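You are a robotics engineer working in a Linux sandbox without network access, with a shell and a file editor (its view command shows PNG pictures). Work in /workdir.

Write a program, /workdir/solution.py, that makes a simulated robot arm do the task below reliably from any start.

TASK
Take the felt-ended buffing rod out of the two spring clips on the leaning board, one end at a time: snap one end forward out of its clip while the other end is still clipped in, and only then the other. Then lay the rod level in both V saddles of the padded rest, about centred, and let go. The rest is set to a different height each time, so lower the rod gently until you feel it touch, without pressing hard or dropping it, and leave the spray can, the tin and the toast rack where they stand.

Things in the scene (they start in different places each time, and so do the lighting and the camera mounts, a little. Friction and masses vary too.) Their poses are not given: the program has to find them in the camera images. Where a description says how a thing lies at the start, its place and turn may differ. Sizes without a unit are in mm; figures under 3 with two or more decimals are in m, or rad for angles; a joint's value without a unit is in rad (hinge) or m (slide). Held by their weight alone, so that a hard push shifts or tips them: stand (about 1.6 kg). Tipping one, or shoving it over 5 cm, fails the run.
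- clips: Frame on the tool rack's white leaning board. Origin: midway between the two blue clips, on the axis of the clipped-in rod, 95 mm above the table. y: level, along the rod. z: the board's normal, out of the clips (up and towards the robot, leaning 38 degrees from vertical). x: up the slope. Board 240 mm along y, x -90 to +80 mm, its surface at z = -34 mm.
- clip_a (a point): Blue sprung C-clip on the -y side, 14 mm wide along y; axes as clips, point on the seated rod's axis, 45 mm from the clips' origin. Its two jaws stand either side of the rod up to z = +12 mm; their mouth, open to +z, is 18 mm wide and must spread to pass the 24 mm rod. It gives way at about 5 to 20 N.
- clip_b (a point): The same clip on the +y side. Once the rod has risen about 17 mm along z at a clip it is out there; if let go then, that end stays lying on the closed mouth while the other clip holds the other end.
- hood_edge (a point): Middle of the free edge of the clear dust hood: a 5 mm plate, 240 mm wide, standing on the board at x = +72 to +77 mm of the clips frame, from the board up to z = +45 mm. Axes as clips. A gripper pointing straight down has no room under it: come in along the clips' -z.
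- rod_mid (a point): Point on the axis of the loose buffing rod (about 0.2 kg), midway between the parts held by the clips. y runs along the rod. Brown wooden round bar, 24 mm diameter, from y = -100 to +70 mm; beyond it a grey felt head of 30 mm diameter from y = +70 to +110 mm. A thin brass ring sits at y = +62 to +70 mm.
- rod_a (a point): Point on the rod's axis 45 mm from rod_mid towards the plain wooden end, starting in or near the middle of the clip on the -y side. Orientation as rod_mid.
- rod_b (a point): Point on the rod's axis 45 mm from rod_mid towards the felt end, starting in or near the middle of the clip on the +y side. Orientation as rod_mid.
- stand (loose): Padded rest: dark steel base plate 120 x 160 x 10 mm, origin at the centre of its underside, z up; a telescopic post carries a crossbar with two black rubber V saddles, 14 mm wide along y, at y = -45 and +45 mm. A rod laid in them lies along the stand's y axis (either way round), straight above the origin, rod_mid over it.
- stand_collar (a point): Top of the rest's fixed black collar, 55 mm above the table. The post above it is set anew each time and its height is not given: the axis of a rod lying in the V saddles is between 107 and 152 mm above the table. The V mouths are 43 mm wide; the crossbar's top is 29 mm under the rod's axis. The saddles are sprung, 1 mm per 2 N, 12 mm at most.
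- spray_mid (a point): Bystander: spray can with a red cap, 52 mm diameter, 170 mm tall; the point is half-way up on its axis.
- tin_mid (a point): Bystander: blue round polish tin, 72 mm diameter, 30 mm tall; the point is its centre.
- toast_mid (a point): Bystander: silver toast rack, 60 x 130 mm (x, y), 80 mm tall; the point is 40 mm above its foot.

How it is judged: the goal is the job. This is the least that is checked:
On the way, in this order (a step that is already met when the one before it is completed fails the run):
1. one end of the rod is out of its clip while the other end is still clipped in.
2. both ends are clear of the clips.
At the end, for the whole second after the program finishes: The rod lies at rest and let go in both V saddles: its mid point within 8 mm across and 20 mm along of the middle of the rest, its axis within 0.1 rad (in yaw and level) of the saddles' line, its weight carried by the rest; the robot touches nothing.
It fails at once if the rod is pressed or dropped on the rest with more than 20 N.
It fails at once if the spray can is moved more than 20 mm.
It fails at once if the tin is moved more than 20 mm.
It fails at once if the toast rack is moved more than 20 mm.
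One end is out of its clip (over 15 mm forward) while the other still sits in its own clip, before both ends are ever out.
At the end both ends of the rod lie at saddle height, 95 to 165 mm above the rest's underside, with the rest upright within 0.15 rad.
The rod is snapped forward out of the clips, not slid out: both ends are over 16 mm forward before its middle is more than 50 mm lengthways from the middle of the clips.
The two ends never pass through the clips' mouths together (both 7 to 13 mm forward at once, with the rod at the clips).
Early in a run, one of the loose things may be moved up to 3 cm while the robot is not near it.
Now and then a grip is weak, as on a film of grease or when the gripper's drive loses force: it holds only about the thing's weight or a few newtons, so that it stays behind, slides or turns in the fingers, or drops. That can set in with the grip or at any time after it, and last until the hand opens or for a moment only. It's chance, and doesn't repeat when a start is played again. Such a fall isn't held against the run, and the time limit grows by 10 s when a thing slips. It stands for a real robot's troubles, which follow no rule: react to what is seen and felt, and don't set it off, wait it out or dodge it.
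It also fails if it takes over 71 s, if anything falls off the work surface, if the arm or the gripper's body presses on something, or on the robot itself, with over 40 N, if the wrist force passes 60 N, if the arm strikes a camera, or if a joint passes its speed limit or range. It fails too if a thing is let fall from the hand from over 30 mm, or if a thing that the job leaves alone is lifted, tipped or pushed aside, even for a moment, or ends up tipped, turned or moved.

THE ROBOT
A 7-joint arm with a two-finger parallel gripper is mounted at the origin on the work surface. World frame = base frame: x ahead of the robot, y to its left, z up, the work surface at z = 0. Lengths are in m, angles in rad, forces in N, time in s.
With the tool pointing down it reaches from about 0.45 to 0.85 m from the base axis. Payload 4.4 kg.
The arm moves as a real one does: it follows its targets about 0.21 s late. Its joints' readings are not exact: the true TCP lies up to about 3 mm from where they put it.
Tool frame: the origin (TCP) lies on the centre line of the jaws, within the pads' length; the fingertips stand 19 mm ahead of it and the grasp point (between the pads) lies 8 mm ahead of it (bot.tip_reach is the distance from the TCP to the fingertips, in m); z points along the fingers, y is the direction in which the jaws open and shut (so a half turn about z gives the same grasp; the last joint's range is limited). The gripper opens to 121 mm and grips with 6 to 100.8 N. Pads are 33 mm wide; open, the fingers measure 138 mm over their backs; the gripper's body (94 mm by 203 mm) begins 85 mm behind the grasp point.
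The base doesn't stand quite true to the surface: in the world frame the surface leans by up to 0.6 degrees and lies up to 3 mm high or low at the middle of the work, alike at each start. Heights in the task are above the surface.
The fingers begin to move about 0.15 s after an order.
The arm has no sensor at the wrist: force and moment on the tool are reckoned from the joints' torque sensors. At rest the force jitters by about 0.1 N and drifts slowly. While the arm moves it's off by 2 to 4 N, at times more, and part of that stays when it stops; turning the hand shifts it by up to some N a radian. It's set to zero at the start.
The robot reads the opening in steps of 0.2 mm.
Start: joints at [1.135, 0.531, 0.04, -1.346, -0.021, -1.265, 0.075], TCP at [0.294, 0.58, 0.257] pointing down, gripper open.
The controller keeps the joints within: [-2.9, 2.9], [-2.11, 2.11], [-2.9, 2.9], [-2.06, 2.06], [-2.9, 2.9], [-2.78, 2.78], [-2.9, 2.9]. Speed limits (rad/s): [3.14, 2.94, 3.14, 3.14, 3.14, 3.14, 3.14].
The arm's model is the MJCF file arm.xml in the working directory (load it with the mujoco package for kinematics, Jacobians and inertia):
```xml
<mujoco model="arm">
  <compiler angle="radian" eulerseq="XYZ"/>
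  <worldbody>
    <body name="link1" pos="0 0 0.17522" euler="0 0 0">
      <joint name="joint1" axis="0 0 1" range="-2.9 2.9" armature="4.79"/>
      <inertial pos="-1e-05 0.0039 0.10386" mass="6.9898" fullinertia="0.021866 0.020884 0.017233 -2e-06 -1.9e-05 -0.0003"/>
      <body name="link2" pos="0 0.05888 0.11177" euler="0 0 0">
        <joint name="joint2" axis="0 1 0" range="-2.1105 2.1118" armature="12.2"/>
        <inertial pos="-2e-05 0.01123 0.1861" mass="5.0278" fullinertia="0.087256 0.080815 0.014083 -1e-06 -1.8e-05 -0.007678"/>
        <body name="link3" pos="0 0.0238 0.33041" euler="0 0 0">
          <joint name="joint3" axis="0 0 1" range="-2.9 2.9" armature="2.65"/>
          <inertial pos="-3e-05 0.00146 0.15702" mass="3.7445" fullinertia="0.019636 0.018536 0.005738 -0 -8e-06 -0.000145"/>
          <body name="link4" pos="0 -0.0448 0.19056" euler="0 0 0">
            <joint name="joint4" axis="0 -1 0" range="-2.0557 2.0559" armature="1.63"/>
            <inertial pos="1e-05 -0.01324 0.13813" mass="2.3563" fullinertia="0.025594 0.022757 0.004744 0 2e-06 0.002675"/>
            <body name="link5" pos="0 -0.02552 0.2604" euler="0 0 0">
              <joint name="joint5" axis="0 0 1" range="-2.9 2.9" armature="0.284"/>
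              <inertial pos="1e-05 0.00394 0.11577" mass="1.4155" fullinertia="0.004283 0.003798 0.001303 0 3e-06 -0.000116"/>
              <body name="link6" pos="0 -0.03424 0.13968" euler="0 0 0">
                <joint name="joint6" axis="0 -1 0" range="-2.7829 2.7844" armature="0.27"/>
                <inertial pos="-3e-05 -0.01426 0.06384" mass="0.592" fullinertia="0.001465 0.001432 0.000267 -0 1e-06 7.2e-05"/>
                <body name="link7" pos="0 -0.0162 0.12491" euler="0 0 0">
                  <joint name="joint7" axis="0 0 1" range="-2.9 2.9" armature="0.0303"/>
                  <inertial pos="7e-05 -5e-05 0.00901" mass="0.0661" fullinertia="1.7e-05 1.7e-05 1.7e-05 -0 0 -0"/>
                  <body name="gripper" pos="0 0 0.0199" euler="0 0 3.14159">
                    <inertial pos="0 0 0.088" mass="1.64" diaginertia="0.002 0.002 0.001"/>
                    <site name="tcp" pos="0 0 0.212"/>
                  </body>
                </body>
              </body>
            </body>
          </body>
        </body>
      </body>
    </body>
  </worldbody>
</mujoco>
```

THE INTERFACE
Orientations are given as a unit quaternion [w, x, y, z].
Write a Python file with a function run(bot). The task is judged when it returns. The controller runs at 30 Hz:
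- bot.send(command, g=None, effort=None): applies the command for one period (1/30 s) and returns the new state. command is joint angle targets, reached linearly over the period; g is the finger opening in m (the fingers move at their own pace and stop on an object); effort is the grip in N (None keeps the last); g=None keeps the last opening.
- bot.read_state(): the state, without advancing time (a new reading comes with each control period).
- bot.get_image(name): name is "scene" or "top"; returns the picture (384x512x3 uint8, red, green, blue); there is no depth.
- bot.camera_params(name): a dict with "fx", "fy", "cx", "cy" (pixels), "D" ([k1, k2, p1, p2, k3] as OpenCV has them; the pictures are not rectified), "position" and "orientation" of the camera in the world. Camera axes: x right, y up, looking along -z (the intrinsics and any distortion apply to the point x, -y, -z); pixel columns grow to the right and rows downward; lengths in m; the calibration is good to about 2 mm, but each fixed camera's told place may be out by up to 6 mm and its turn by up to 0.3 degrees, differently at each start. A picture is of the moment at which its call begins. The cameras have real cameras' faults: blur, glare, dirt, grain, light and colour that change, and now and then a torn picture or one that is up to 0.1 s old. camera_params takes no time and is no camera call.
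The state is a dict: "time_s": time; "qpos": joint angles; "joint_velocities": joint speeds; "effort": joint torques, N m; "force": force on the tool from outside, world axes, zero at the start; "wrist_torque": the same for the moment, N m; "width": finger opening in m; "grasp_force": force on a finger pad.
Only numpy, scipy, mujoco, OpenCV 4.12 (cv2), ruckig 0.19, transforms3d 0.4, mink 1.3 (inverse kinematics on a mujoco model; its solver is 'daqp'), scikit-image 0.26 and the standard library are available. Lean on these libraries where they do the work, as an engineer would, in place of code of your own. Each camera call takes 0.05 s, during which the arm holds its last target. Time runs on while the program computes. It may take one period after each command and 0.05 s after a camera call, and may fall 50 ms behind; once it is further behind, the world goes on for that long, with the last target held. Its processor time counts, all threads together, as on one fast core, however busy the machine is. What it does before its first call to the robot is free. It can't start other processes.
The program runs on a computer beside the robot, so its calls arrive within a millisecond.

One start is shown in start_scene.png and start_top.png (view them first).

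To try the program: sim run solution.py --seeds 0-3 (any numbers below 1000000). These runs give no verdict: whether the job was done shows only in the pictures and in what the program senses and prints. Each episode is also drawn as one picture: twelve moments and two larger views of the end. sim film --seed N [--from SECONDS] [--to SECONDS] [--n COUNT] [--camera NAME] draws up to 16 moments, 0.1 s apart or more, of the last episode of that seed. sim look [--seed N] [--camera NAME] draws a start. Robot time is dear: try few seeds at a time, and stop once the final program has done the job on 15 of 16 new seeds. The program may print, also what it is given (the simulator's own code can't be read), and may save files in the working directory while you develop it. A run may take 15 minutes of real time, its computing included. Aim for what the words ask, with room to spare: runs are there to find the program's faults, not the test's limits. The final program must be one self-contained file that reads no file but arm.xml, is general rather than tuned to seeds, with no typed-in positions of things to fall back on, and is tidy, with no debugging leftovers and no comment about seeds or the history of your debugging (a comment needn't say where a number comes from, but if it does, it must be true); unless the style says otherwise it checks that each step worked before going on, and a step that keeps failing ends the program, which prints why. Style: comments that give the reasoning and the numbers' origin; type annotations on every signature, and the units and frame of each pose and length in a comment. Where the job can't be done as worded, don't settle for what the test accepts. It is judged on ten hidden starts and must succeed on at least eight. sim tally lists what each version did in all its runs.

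View /workdir/start_scene.png

View /workdir/start_top.png

```bash
cd /workdir; ls -la; sim --help; sim run --help; sim look --help; sim film --help; nproc; python -V
```

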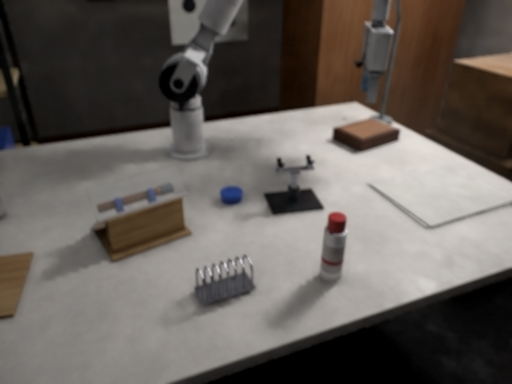

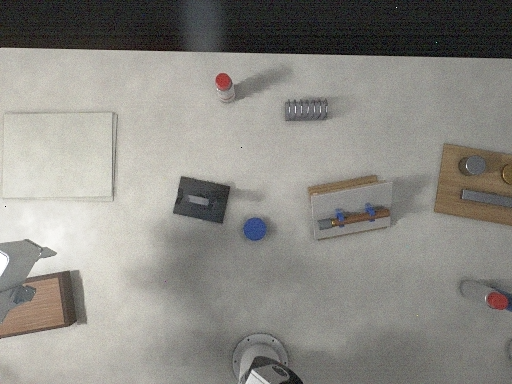

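```text
total 564
drwxr-xr-x  3 agent agent   4096 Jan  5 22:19 .
drwxr-xr-x 23 root  root    4096 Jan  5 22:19 ..
-rw-r--r--  1 agent agent   2417 Jan  1  1970 arm.xml
drwxr-xr-x  2 agent agent   4096 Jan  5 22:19 pics
-rw-r--r--  1 agent agent 199768 Jan  1  1970 start_scene.png
-rw-r--r--  1 agent agent 360359 Jan  1  1970 start_top.png
usage: sim [-h] {run,look,film,tally} ...

positional arguments:
  {run,look,film,tally}

options:
  -h, --help            show this help message and exit
usage: sim run [-h] [--seeds SEEDS] [--film] program

positional arguments:
  program

options:
  -h, --help     show this help message and exit
  --seeds SEEDS
  --film
usage: sim look [-h] [--seed SEED] [--camera CAMERA]

options:
  -h, --help       show this help message and exit
  --seed SEED
  --camera CAMERA
usage: sim film [-h] [--seed SEED] [--from START] [--to STOP] [--n N]
                [--camera CAMERA]

options:
  -h, --help       show this help message and exit
  --seed SEED
  --from START
  --to STOP
  --n N
  --camera CAMERA
4
Python 3.13.15
```

```bash
cd /workdir; for s in 0 1 2 3 4 5; do sim look --seed $s; done; ls pics; sim tally
```

```text
picture: /workdir/pics/look_1.png
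picture: /workdir/pics/look_2.png
picture: /workdir/pics/look_3.png
picture: /workdir/pics/look_4.png
picture: /workdir/pics/look_5.png
picture: /workdir/pics/look_6.png
look_1.png
look_2.png
look_3.png
look_4.png
look_5.png
look_6.png
no runs yet
```

```bash
cd /workdir; python -c "
import cv2
for i in range(1,7): print(cv2.imread(f'pics/look_{i}.png').shape)"
```

View /workdir/pics/look_1.png

```text
(384, 512, 3)
(384, 512, 3)
(384, 512, 3)
(384, 512, 3)
(384, 512, 3)
(384, 512, 3)
```

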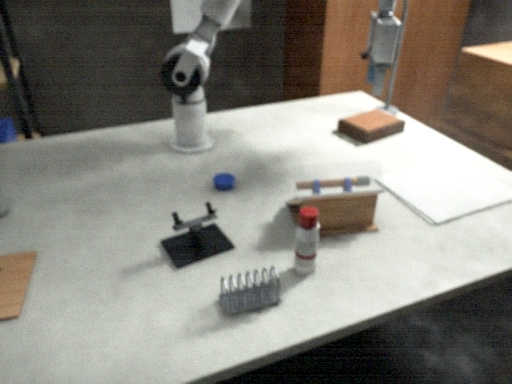

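```bash
cd /workdir; mkdir -p data; cat > cap.py <<'E'
import numpy as np, pickle, time
def run(bot):
    d={'state':bot.read_state(),'tip':bot.tip_reach}
    for n in ('scene','top'):
        d[n+'_p']=bot.camera_params(n); d[n]=[]
    for i in range(6):
        for n in ('scene','top'): d[n].append(bot.get_image(n))
    print(d['scene_p'],d['top_p'],d['state'])
    pickle.dump(d,open(f"data/cap_{d['top_p']['position'][0]:.6f}.pkl",'wb'))
E
sim run cap.py --seeds 0-7; ls -la data
```

```text
seed 0: ran (1.9 s)
  peaks (forces smoothed over 0.04 s; joint_speed as a share of its limit): {'wrist_N': 0.04, 'joint_speed': 0.0}
  printed:
    {'fx': 428.84, 'fy': 428.84, 'cx': 255.5, 'cy': 191.5, 'D': array([0., 0., 0., 0., 0.]), 'position': array([ 1.46667178, -0.35050467,  0.71796888]), 'orientation': array([0.72515549, 0.4073357 , 0.26724091, 0.48663069])} {'fx': 394.696, 'fy': 394.696, 'cx': 253.036, 'cy': 173.66, 'D': array([0., 0., 0., 0., 0.]), 'position': array([0.49408592, 0.00909375, 1.26122392]), 'orientation': array([-0.70389431, -0.02927898,  0.02812202,  0.70914363])} {'time_s': 0.0, 'qpos': array([ 1.13527885,  0.53187431,  0.04040666, -1.34647334, -0.02127066,
           -1.26505371,  0.07543937]), 'joint_velocities': array([-3.67007942e-03, -1.47055136e-03, -3.26229932e-03, -4.94338072e-05,
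            2.05645588e-03,  5.86411990e-03,  9.39695698e-05]), 'effort': array([ -0.05812844, -46.49401268,  -2.13854316,  16.6518905 ,
            -1.04535878,  -0.05201601,   0.06029106]), 'force': array([0., 0., 0.]), 'wrist_torque': array([-0.00273214, -0.00176725, -0.00410957]), 'grasp_force': 0.0, 'width': 0.1212}
seed 1: ran (1.9 s)
  peaks (forces smoothed over 0.04 s; joint_speed as a share of its limit): {'wrist_N': 0.04, 'joint_speed': 0.0}
  printed:
    {'fx': 428.84, 'fy': 428.84, 'cx': 255.5, 'cy': 191.5, 'D': array([0., 0., 0., 0., 0.]), 'position': array([ 1.46951239, -0.37176414,  0.67951207]), 'orientation': array([0.72434787, 0.42234234, 0.26778974, 0.4745901 ])} {'fx': 394.696, 'fy': 394.696, 'cx': 253.036, 'cy': 173.66, 'D': array([0., 0., 0., 0., 0.]), 'position': array([0.47655402, 0.01958167, 1.28230409]), 'orientation': array([-0.69912501, -0.03413682,  0.03013446,  0.71354804])} {'time_s': 0.0, 'qpos': array([ 1.13530403,  0.53189739,  0.04037154, -1.34649841, -0.02126355,
           -1.2649871 ,  0.0753896 ]), 'joint_velocities': array([-0.00313421, -0.00010963,  0.00372916,  0.00312074,  0.00251645,
            0.00308254,  0.00114384]), 'effort': array([-4.93215089e-02, -4.64284807e+01, -2.10703956e+00,  1.67298990e+01,
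           -9.86983746e-01, -2.68471442e-02,  5.92650104e-02]), 'force': array([0., 0., 0.]), 'wrist_torque': array([ 0.00405537, -0.00927849,  0.00274514]), 'grasp_force': 0.0, 'width': 0.1212}
seed 2: ran (1.9 s)
  peaks (forces smoothed over 0.04 s; joint_speed as a share of its limit): {'wrist_N': 0.04, 'joint_speed': 0.0}
  printed:
    {'fx': 428.84, 'fy': 428.84, 'cx': 255.5, 'cy': 191.5, 'D': array([0., 0., 0., 0., 0.]), 'position': array([ 1.48599755, -0.34429069,  0.7037867 ]), 'orientation': array([0.72588976, 0.40195194, 0.27863883, 0.48361047])} {'fx': 394.696, 'fy': 394.696, 'cx': 253.036, 'cy': 173.66, 'D': array([0., 0., 0., 0., 0.]), 'position': array([0.48797684, 0.03651549, 1.28769558]), 'orientation': array([ 0.71186213,  0.02298425, -0.03802707, -0.70091224])} {'time_s': 0.0, 'qpos': array([ 1.13533792,  0.53189825,  0.04038774, -1.34647569, -0.02129094,
           -1.2649669 ,  0.07540638]), 'joint_velocities': array([ 2.27880556e-03,  1.35246639e-03,  1.96867888e-03, -2.72098738e-03,
            2.06407616e-03,  1.21272895e-03,  1.10732832e-05]), 'effort': array([-5.93106649e-02, -4.64886316e+01, -2.20498225e+00,  1.66511757e+01,
           -1.02740560e+00, -4.75684459e-02, -1.05921066e-02]), 'force': array([0., 0., 0.]), 'wrist_torque': array([ 0.00102133,  0.00532834, -0.00290202]), 'grasp_force': 0.0, 'width': 0.1212}
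seed 3: ran (1.9 s)
  peaks (forces smoothed over 0.04 s; joint_speed as a share of its limit): {'wrist_N': 0.04, 'joint_speed': 0.0}
  printed:
    {'fx': 428.84, 'fy': 428.84, 'cx': 255.5, 'cy': 191.5, 'D': array([0., 0., 0., 0., 0.]), 'position': array([ 1.48521986, -0.35973642,  0.70499861]), 'orientation': array([0.72571971, 0.40571192, 0.27209706, 0.48445013])} {'fx': 394.696, 'fy': 394.696, 'cx': 253.036, 'cy': 173.66, 'D': array([0., 0., 0., 0., 0.]), 'position': array([0.50100547, 0.01971368, 1.28855445]), 'orientation': array([ 0.71491289,  0.02465369, -0.01512587, -0.69861504])} {'time_s': 0.0, 'qpos': array([ 1.1353135 ,  0.53189372,  0.04036259, -1.34647855, -0.02122966,
           -1.26500037,  0.07541432]), 'joint_velocities': array([ 0.00036597,  0.0020757 , -0.00095057, -0.00186777,  0.00028869,
           -0.00192874, -0.00046681]), 'effort': array([ 7.22135174e-03, -4.64606472e+01, -2.17076874e+00,  1.65913285e+01,
           -1.02910931e+00, -9.53205423e-03,  7.29418098e-02]), 'force': array([0., 0., 0.]), 'wrist_torque': array([-0.00269902, -0.00375213, -0.00573766]), 'grasp_force': 0.0, 'width': 0.1212}
seed 4: ran (1.9 s)
  peaks (forces smoothed over 0.04 s; joint_speed as a share of its limit): {'wrist_N': 0.04, 'joint_speed': 0.0}
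  printed:
    {'fx': 428.84, 'fy': 428.84, 'cx': 255.5, 'cy': 191.5, 'D': array([0., 0., 0., 0., 0.]), 'position': array([ 1.48279158, -0.33465229,  0.70473673]), 'orientation': array([0.72070404, 0.41310676, 0.27956386, 0.48142761])} {'fx': 394.696, 'fy': 394.696, 'cx': 253.036, 'cy': 173.66, 'D': array([0., 0., 0., 0., 0.]), 'position': array([0.47760596, 0.00646526, 1.28564159]), 'orientation': array([ 0.71021507,  0.04026882, -0.02651678, -0.70233172])} {'time_s': 0.0, 'qpos': array([ 1.13530996,  0.53189845,  0.04038063, -1.34645836, -0.0212583 ,
           -1.26500209,  0.07535968]), 'joint_velocities': array([-0.00106507, -0.00158019, -0.00190975,  0.00081482,  0.00169414,
           -0.00043311, -0.00047631]), 'effort': array([-3.57933845e-02, -4.65416670e+01, -2.19471624e+00,  1.66631935e+01,
           -1.05892061e+00,  3.87030404e-02, -2.64672146e-02]), 'force': array([0., 0., 0.]), 'wrist_torque': array([ 0.01065722, -0.00765446,  0.01144463]), 'grasp_force': 0.0, 'width': 0.1212}
seed 5: ran (1.9 s)
  peaks (forces smoothed over 0.04 s; joint_speed as a share of its limit): {'wrist_N': 0.04, 'joint_speed': 0.0}
  printed:
    {'fx': 428.84, 'fy': 428.84, 'cx': 255.5, 'cy': 191.5, 'D': array([0., 0., 0., 0., 0.]), 'position': array([ 1.47302082, -0.3626527 ,  0.70380144]), 'orientation': array([0.72069478, 0.41553651, 0.26571581, 0.48715866])} {'fx': 394.696, 'fy': 394.696, 'cx': 253.036, 'cy': 173.66, 'D': array([0., 0., 0., 0., 0.]), 'position': array([0.48651825, 0.03146055, 1.27342568]), 'orientation': array([-0.70100451, -0.02202145,  0.03196502,  0.71209969])} {'time_s': 0.0, 'qpos': array([ 1.13531539,  0.53187175,  0.04037408, -1.34651695, -0.02125351,
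           -1.26503373,  0.07535206]), 'joint_velocities': array([-0.00180295, -0.00320123,  0.00088695, -0.00010656,  0.00190396,
           -0.00432086, -0.00260095]), 'effort': array([-8.46016987e-03, -4.65575835e+01, -2.13465517e+00,  1.65611645e+01,
           -1.07074601e+00, -6.38432008e-02,  8.70336649e-02]), 'force': array([0., 0., 0.]), 'wrist_torque': array([-0.00090066,  0.00241078,  0.0038645 ]), 'grasp_force': 0.0, 'width': 0.1212}
seed 6: ran (1.9 s)
  peaks (forces smoothed over 0.04 s; joint_speed as a share of its limit): {'wrist_N': 0.04, 'joint_speed': 0.0}
  printed:
    {'fx': 428.84, 'fy': 428.84, 'cx': 255.5, 'cy': 191.5, 'D': array([0., 0., 0., 0., 0.]), 'position': array([ 1.46834345, -0.35627324,  0.71048882]), 'orientation': array([0.72692478, 0.41156635, 0.26691189, 0.48057418])} {'fx': 394.696, 'fy': 394.696, 'cx': 253.036, 'cy': 173.66, 'D': array([0., 0., 0., 0., 0.]), 'position': array([0.51368195, 0.00545321, 1.2757635 ]), 'orientation': array([ 0.71119932,  0.02363114, -0.0222988 , -0.70223918])} {'time_s': 0.0, 'qpos': array([ 1.13527658,  0.53186761,  0.04037317, -1.34648936, -0.02129931,
           -1.26497125,  0.07539562]), 'joint_velocities': array([ 0.00023602, -0.00186707, -0.0013968 ,  0.00108587,  0.00103454,
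           -0.00065699, -0.00012927]), 'effort': array([ 1.97808951e-02, -4.64318766e+01, -2.13574648e+00,  1.66636463e+01,
           -1.09970291e+00, -1.39776387e-02,  1.35118766e-02]), 'force': array([0., 0., 0.]), 'wrist_torque': array([0.00468858, 0.00170622, 0.00217459]), 'grasp_force': 0.0, 'width': 0.1212}
seed 7: ran (1.9 s)
  peaks (forces smoothed over 0.04 s; joint_speed as a share of its limit): {'wrist_N': 0.04, 'joint_speed': 0.0}
  printed:
    {'fx': 428.84, 'fy': 428.84, 'cx': 255.5, 'cy': 191.5, 'D': array([0., 0., 0., 0., 0.]), 'position': array([ 1.46096876, -0.36752893,  0.67885743]), 'orientation': array([0.73085177, 0.41199595, 0.27765859, 0.46799651])} {'fx': 394.696, 'fy': 394.696, 'cx': 253.036, 'cy': 173.66, 'D': array([0., 0., 0., 0., 0.]), 'position': array([0.47336996, 0.01021887, 1.26627868]), 'orientation': array([ 0.71646337,  0.04003838, -0.02633769, -0.69597664])} {'time_s': 0.0, 'qpos': array([ 1.13528581,  0.53189931,  0.04036781, -1.34652662, -0.02125809,
           -1.26502557,  0.0753943 ]), 'joint_velocities': array([ 0.00016033,  0.00036878,  0.00277984, -0.0021496 ,  0.00163906,
            0.00173459, -0.00184859]), 'effort': array([  0.07633663, -46.53407187,  -2.24473623,  16.72428924,
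            -1.06373889,  -0.12246954,   0.06510752]), 'force': array([0., 0., 0.]), 'wrist_torque': array([-0.00572322,  0.00383276,  0.01038318]), 'grasp_force': 0.0, 'width': 0.1212}
8 run
total 55336
drwxr-xr-x 2 agent agent    4096 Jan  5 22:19 .
drwxr-xr-x 4 agent agent    4096 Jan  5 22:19 ..
-rw-r--r-- 1 agent agent 7079686 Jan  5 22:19 cap_0.473370.pkl
-rw-r--r-- 1 agent agent 7079686 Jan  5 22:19 cap_0.476554.pkl
-rw-r--r-- 1 agent agent 7079686 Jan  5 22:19 cap_0.477606.pkl
-rw-r--r-- 1 agent agent 7079686 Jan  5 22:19 cap_0.486518.pkl
-rw-r--r-- 1 agent agent 7079686 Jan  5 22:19 cap_0.487977.pkl
-rw-r--r-- 1 agent agent 7079686 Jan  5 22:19 cap_0.494086.pkl
-rw-r--r-- 1 agent agent 7079686 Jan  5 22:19 cap_0.501005.pkl
-rw-r--r-- 1 agent agent 7079686 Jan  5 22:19 cap_0.513682.pkl
```

```bash
cd /workdir/data; i=0; for x in 0.494086 0.476554 0.487977 0.501005 0.477606 0.486518 0.513682 0.473370; do mv cap_$x.pkl s$i.pkl; i=$((i+1)); done; cd ..; python -c "
import cv2,pickle,numpy as np
D=[pickle.load(open(f'data/s{i}.pkl','rb')) for i in range(8)]
for n in ('top','scene'):
    I=[np.median(d[n],0).astype('u1')[...,::-1] for d in D]+[D[0][n][0][...,::-1]]
    cv2.imwrite(f'pics/all_{n}.png',np.vstack([np.hstack(I[k:k+3]) for k in (0,3,6)]))
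print(D[0]['tip'])"
```

View /workdir/pics/all_top.png

View /workdir/pics/all_scene.png

```text
0.019
```

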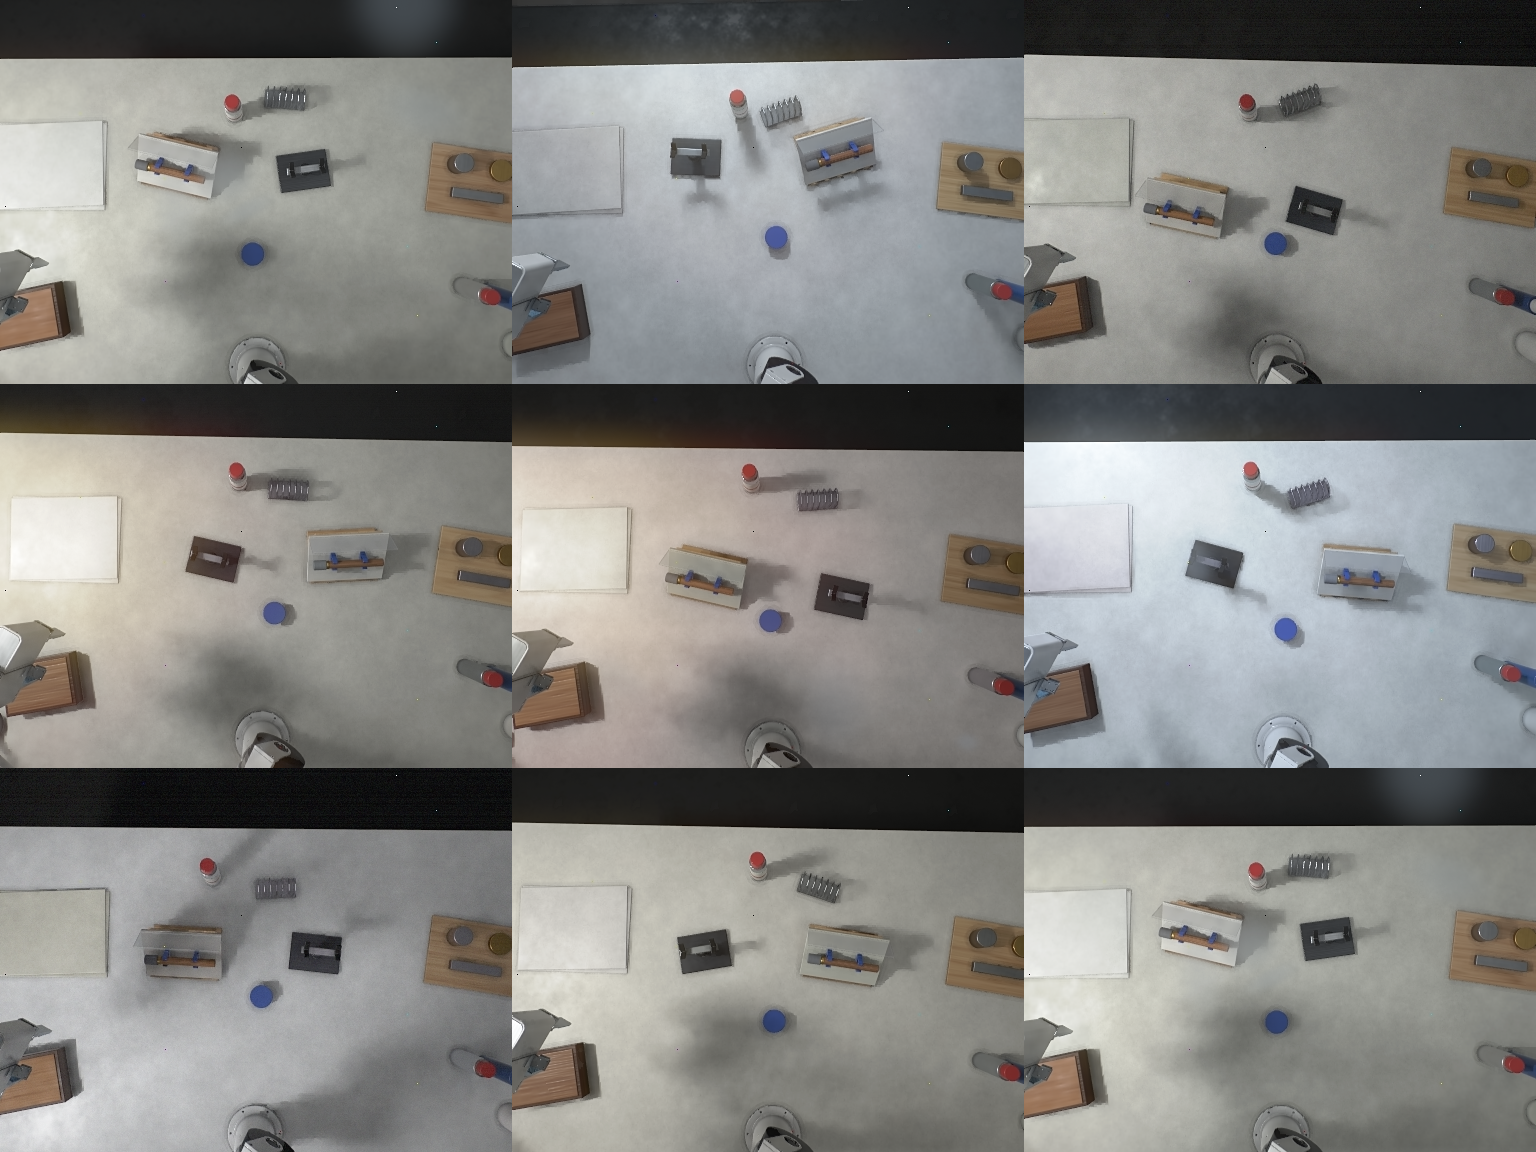

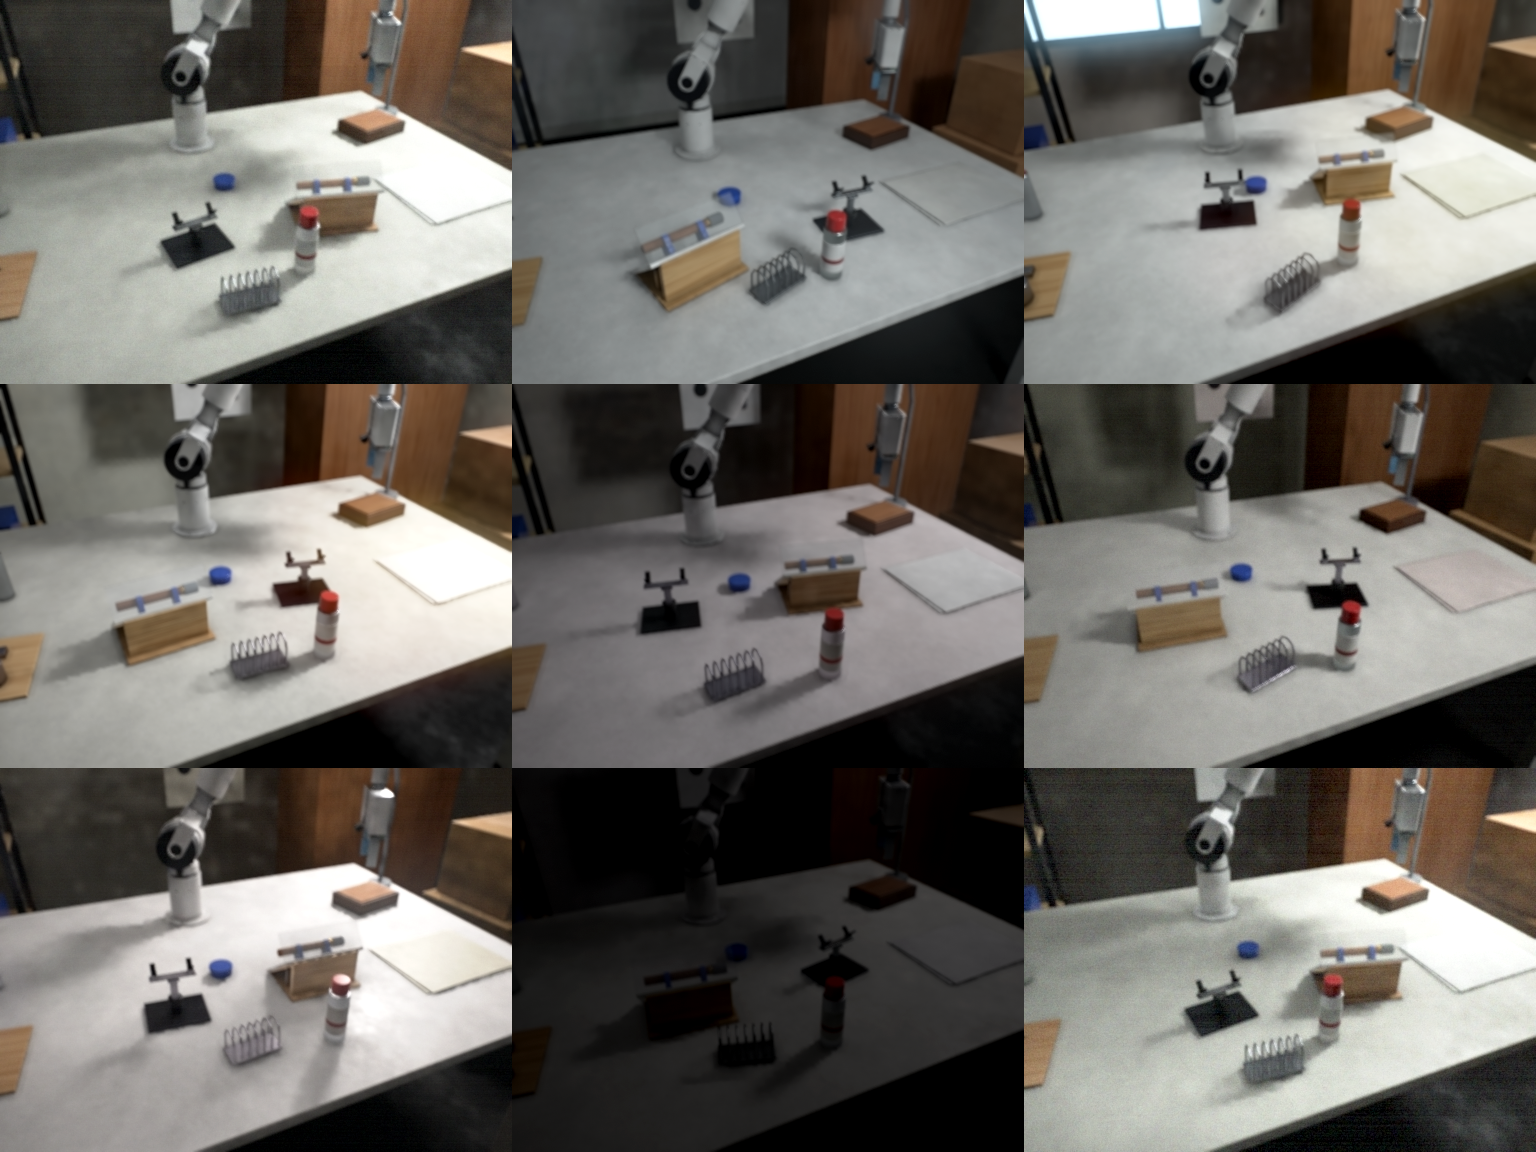

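```bash
cd /workdir; python -c "
import cv2,pickle,numpy as np
D=[pickle.load(open(f'data/s{i}.pkl','rb')) for i in range(8)]
R=[(176,168),(326,153),(160,208),(347,175),(194,194),(335,190),(183,188),(332,190)]
S=[(303,170),(184,158),(291,210),(214,176),(330,212),(190,180),(315,184),(193,184)]
T=[]
for d,r,s in zip(D,R,S):
    I=np.mean(d['top'],0).astype('u1')[...,::-1]
    T.append(np.hstack([cv2.resize(I[c[1]-40:c[1]+40,c[0]-w:c[0]+w],None,fx=5,fy=5,interpolation=cv2.INTER_CUBIC) for c,w in ((r,50),(s,36))]))
cv2.imwrite('pics/z.png',np.vstack([np.hstack(T[k:k+2]) for k in (0,2,4,6)]))
"
```

View /workdir/pics/z.png

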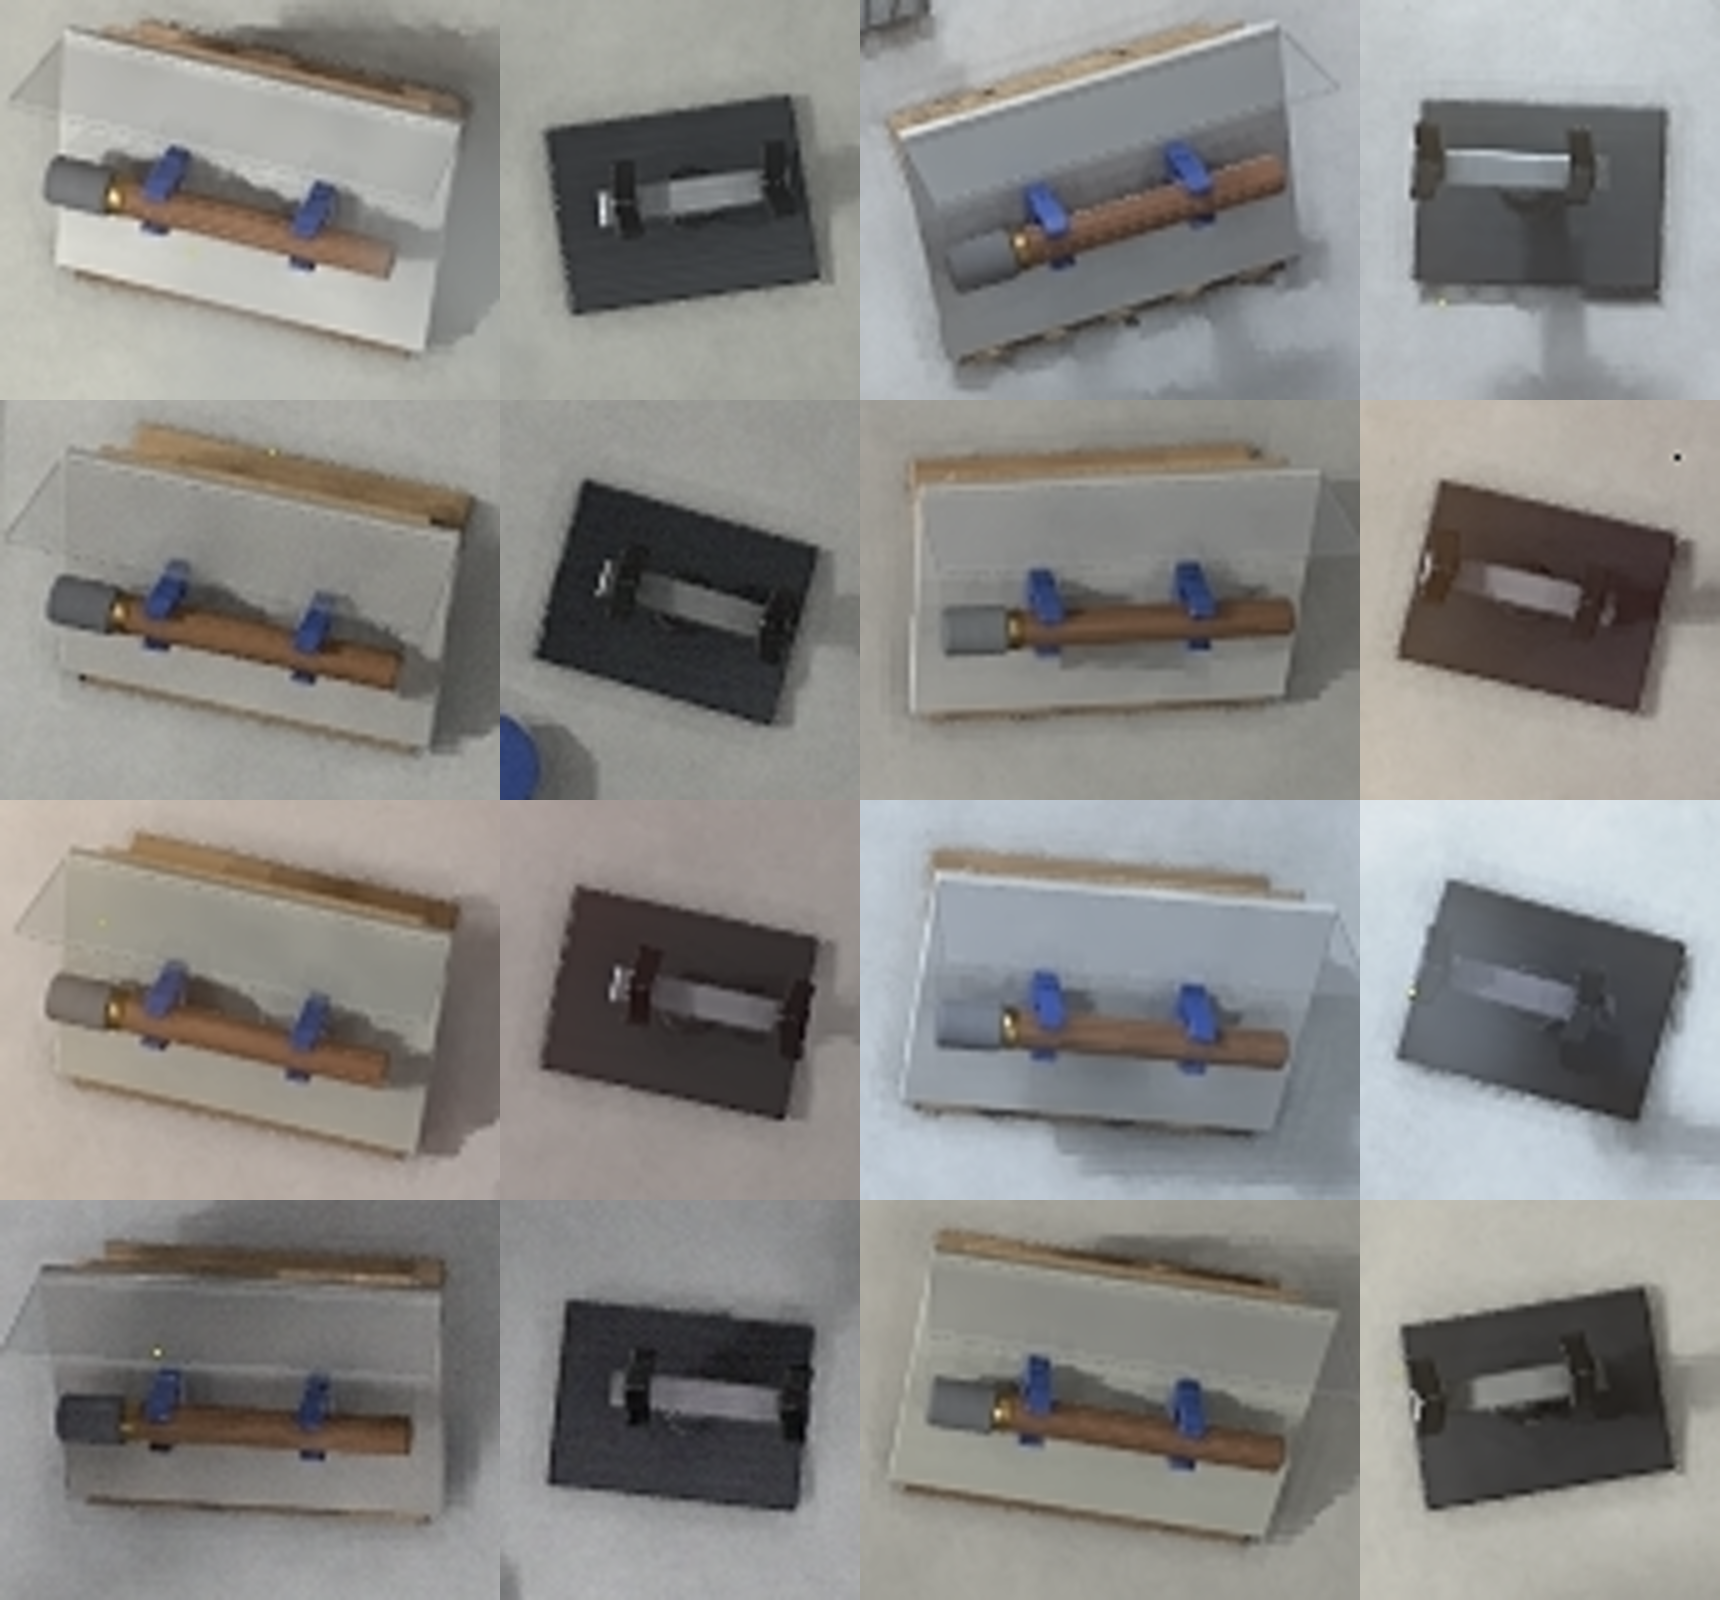

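```bash
cd /workdir; cat > reach.py <<'E'
import cv2,pickle,numpy as np,mujoco
from scipy.spatial.transform import Rotation as Ro
from scipy.optimize import least_squares
np.set_printoptions(precision=3,suppress=True,linewidth=150)
D=[pickle.load(open(f'data/s{i}.pkl','rb')) for i in range(8)]
R=[(176,168),(326,153),(160,208),(347,175),(194,194),(335,190),(183,188),(332,190)]
E=[((125,200),(392,263)),((1030,243),(1283,172)),((128,614),(400,672)),((1025,627),(1292,614)),((125,1015),(387,1068)),((1020,1027),(1287,1050)),((137,1423),(410,1435)),((1010,1415),(1285,1453))]
m=mujoco.MjModel.from_xml_path('arm.xml');dd=mujoco.MjData(m)
def fk(q):
    dd.qpos[:]=q;mujoco.mj_kinematics(m,dd);return dd.site_xpos[0].copy(),dd.site_xmat[0].reshape(3,3).copy()
lim=np.array([2.9,2.11,2.9,2.056,2.9,2.78,2.9])-.08
for i,d in enumerate(D):
    p=d['top_p'];M=Ro.from_quat(p['orientation'],scalar_first=True).as_matrix()
    P=[]
    for e in E[i]:
        u=(e[0]%860)/5+R[i][0]-50-.4;v=(e[1]%400)/5+R[i][1]-40-.4
        r=M@[(u-p['cx'])/p['fx'],-(v-p['cy'])/p['fy'],-1];P.append(p['position']+r*(.095-p['position'][2])/r[2])
    y=P[0]-P[1];L=np.linalg.norm(y);y/=L;mid=P[1]+.1*y
    print(i,mid,L,'yaw',np.arctan2(-y[0],y[1]))
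    h=np.cross(y,[0,0,1])
    for t in (38,28,20):
        z=np.cos(np.radians(t))*np.array([0,0,1])-np.sin(np.radians(t))*h
        T=np.c_[np.cross(np.cross(y,z),-z),np.cross(y,z),-z]
        for back in (0,.06):
            def res(q):
                a,b=fk(q);return np.r_[(a-mid-z*(.008+back))*100,(b[:,2]+z)*30,q[2]*.02,q[4]*.01,q[6]*.01]
            best=min((least_squares(res,[np.arctan2(mid[1],mid[0])-s,.5,s,-1.8,0,-.3,0],bounds=(-lim,lim)) for s in (-1,0,1)),key=lambda s:s.cost)
            fk(best.x)
            print('   ',t,back,best.x,'err',round(np.linalg.norm(best.fun[:6]),3),'elbow',dd.xpos[4])
E
python reach.py
```

```text
0 [0.594 0.253 0.095] 0.1633643530644236 yaw -0.23903702077733435
    38 0 [ 1.244  0.868 -0.746 -1.971 -0.216 -0.09   0.   ] err 0.0 elbow [0.074 0.374 0.647]
    38 0.06 [ 1.368  0.79  -0.82  -1.976 -0.108 -0.204 -0.   ] err 0.0 elbow [0.019 0.35  0.677]
    28 0 [ 0.867  0.621 -0.303 -1.961 -0.657 -0.327 -0.   ] err 0.0 elbow [0.159 0.249 0.718]
    28 0.06 [ 0.869  0.49  -0.231 -1.976 -0.65  -0.465 -0.   ] err 0.0 elbow [0.123 0.206 0.751]
    20 0 [ 0.685  0.583 -0.122 -1.859 -0.403 -0.498  0.   ] err 0.0 elbow [0.194 0.208 0.725]
    20 0.06 [ 0.688  0.475 -0.082 -1.853 -0.394 -0.619  0.   ] err 0.0 elbow [0.158 0.179 0.752]
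1 [ 0.634 -0.205  0.095] 0.15989983744742345 yaw 0.25383899252999576
    38 0 [-0.667  0.547  0.168 -1.934  1.145 -0.408 -0.   ] err 0.0 elbow [ 0.242 -0.141  0.728]
    38 0.06 [-0.687  0.437  0.128 -1.966  1.041 -0.494  0.   ] err 0.0 elbow [ 0.199 -0.114  0.757]
    28 0 [-0.533  0.536  0.143 -1.856  0.572 -0.427 -0.   ] err 0.0 elbow [ 0.253 -0.105  0.732]
    28 0.06 [-0.538  0.435  0.1   -1.863  0.551 -0.532  0.   ] err 0.0 elbow [ 0.211 -0.082  0.758]
    20 0 [-0.42   0.563  0.075 -1.764  0.308 -0.549  0.   ] err 0.0 elbow [ 0.272 -0.08   0.726]
    20 0.06 [-0.429  0.468  0.055 -1.756  0.298 -0.656  0.   ] err 0.0 elbow [ 0.232 -0.064  0.751]
2 [0.463 0.298 0.095] 0.16624372353190564 yaw -0.19496487128312698
    38 0 [ 1.67   1.08  -1.126 -1.976  1.044 -0.351 -0.   ] err 0.0 elbow [-0.107  0.432  0.568]
    38 0.06 [ 1.806  1.106 -1.294 -1.976  1.011 -0.51  -0.   ] err 0.0 elbow [-0.172  0.418  0.559]
    28 0 [ 1.476  0.794 -0.827 -1.976  0.382 -0.335  0.   ] err 0.0 elbow [-0.019  0.352  0.676]
    28 0.06 [ 1.598  0.703 -0.899 -1.976  0.236 -0.445 -0.   ] err 0.0 elbow [-0.063  0.309  0.707]
    20 0 [ 1.208  0.606 -0.515 -1.976 -0.016 -0.428 -0.   ] err 0.0 elbow [0.058 0.276 0.728]
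    20 0.06 [ 1.227  0.465 -0.466 -1.976 -0.173 -0.564 -0.   ] err 0.0 elbow [0.033 0.218 0.762]
3 [ 0.558 -0.256  0.095] 0.1608709926166866 yaw 0.07167915729388256
    38 0 [-0.329  0.636 -0.513 -1.976  1.568 -0.724 -0.   ] err 0.0 elbow [ 0.29  -0.053  0.719]
    38 0.06 [-0.182  0.63  -0.791 -1.976  1.515 -0.898  0.   ] err 0.0 elbow [ 0.286 -0.001  0.727]
    28 0 [-0.591  0.476  0.05  -1.976  0.749 -0.378 -0.   ] err 0.0 elbow [ 0.221 -0.103  0.749]
    28 0.06 [-0.552  0.373 -0.042 -1.976  0.69  -0.494  0.   ] err 0.0 elbow [ 0.18  -0.066  0.773]
    20 0 [-0.536  0.485  0.079 -1.916  0.321 -0.461 -0.   ] err 0.0 elbow [ 0.231 -0.093  0.746]
    20 0.06 [-0.539  0.382  0.052 -1.904  0.305 -0.579  0.   ] err 0.0 elbow [ 0.188 -0.068  0.769]
4 [0.506 0.224 0.095] 0.1622799313565046 yaw -0.1864009138991085
    38 0 [ 1.483  1.315 -1.434 -1.976  1.597 -0.725 -0.001] err 1.048 elbow [-0.033  0.498  0.462]
    38 0.06 [ 1.577  1.3   -1.548 -1.976  1.447 -0.814  0.002] err 1.568 elbow [-0.085  0.489  0.47 ]
    28 0 [ 1.308  0.804 -0.894 -1.976  0.762 -0.327 -0.   ] err 0.0 elbow [0.038 0.353 0.674]
    28 0.06 [ 1.458  0.756 -1.03  -1.976  0.654 -0.437  0.   ] err 0.0 elbow [-0.022  0.334  0.692]
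    20 0 [ 1.06   0.613 -0.567 -1.976  0.173 -0.386  0.   ] err 0.0 elbow [0.098 0.266 0.727]
    20 0.06 [ 1.123  0.487 -0.577 -1.976  0.012 -0.504 -0.   ] err 0.0 elbow [0.056 0.22  0.759]
5 [ 0.504 -0.235  0.095] 0.16052682877961952 yaw -0.10164240580566691
    38 0 [ 0.084  1.135 -1.355 -1.976  1.82  -1.383  0.   ] err 3.517 elbow [0.446 0.111 0.547]
    38 0.06 [ 0.084  1.009 -1.397 -1.976  1.666 -1.376  0.001] err 4.29 elbow [0.41  0.11  0.602]
    28 0 [ 0.15   0.948 -1.188 -1.976  1.632 -1.054 -0.   ] err 0.001 elbow [0.384 0.125 0.625]
    28 0.06 [ 0.196  1.006 -1.423 -1.976  1.594 -1.272  0.   ] err 0.129 elbow [0.394 0.156 0.603]
    20 0 [-0.188  0.504 -0.376 -1.976  0.738 -0.468 -0.   ] err 0.0 elbow [ 0.241 -0.004  0.751]
    20 0.06 [-0.149  0.387 -0.416 -1.976  0.573 -0.554  0.   ] err 0.0 elbow [0.184 0.015 0.776]
6 [0.529 0.222 0.095] 0.16346963392536845 yaw -0.031142254303328513
    38 0 [ 1.384  1.226 -1.383 -1.976  1.71  -0.728 -0.002] err 1.581 elbow [0.016 0.481 0.504]
    38 0.06 [ 1.482  1.186 -1.484 -1.976  1.525 -0.779 -0.002] err 2.417 elbow [-0.037  0.471  0.524]
    28 0 [ 1.172  0.727 -0.791 -1.976  0.828 -0.273  0.   ] err 0.0 elbow [0.078 0.317 0.697]
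    28 0.06 [ 1.343  0.696 -0.975 -1.976  0.769 -0.396  0.   ] err 0.0 elbow [0.013 0.311 0.71 ]
    20 0 [ 0.921  0.573 -0.454 -1.976  0.135 -0.349 -0.   ] err 0.0 elbow [0.127 0.237 0.735]
    20 0.06 [ 0.983  0.454 -0.48  -1.976  0.018 -0.466  0.   ] err 0.0 elbow [0.081 0.199 0.764]
7 [ 0.525 -0.203  0.095] 0.16294369640294043 yaw -0.10886554932957944
    38 0 [ 0.2    1.127 -1.354 -1.976  1.829 -1.305 -0.004] err 3.587 elbow [0.428 0.161 0.55 ]
    38 0.06 [ 0.212  0.997 -1.397 -1.976  1.668 -1.29   0.   ] err 4.477 elbow [0.389 0.16  0.607]
    28 0 [ 0.22   0.861 -1.085 -1.976  1.584 -0.89  -0.   ] err 0.0 elbow [0.347 0.141 0.657]
    28 0.06 [ 0.303  1.005 -1.421 -1.976  1.599 -1.216  0.   ] err 0.092 elbow [0.374 0.197 0.604]
    20 0 [-0.112  0.502 -0.354 -1.976  0.674 -0.433  0.   ] err 0.0 elbow [0.24  0.014 0.751]
    20 0.06 [-0.063  0.389 -0.405 -1.976  0.523 -0.525 -0.   ] err 0.0 elbow [0.183 0.03  0.776]
```

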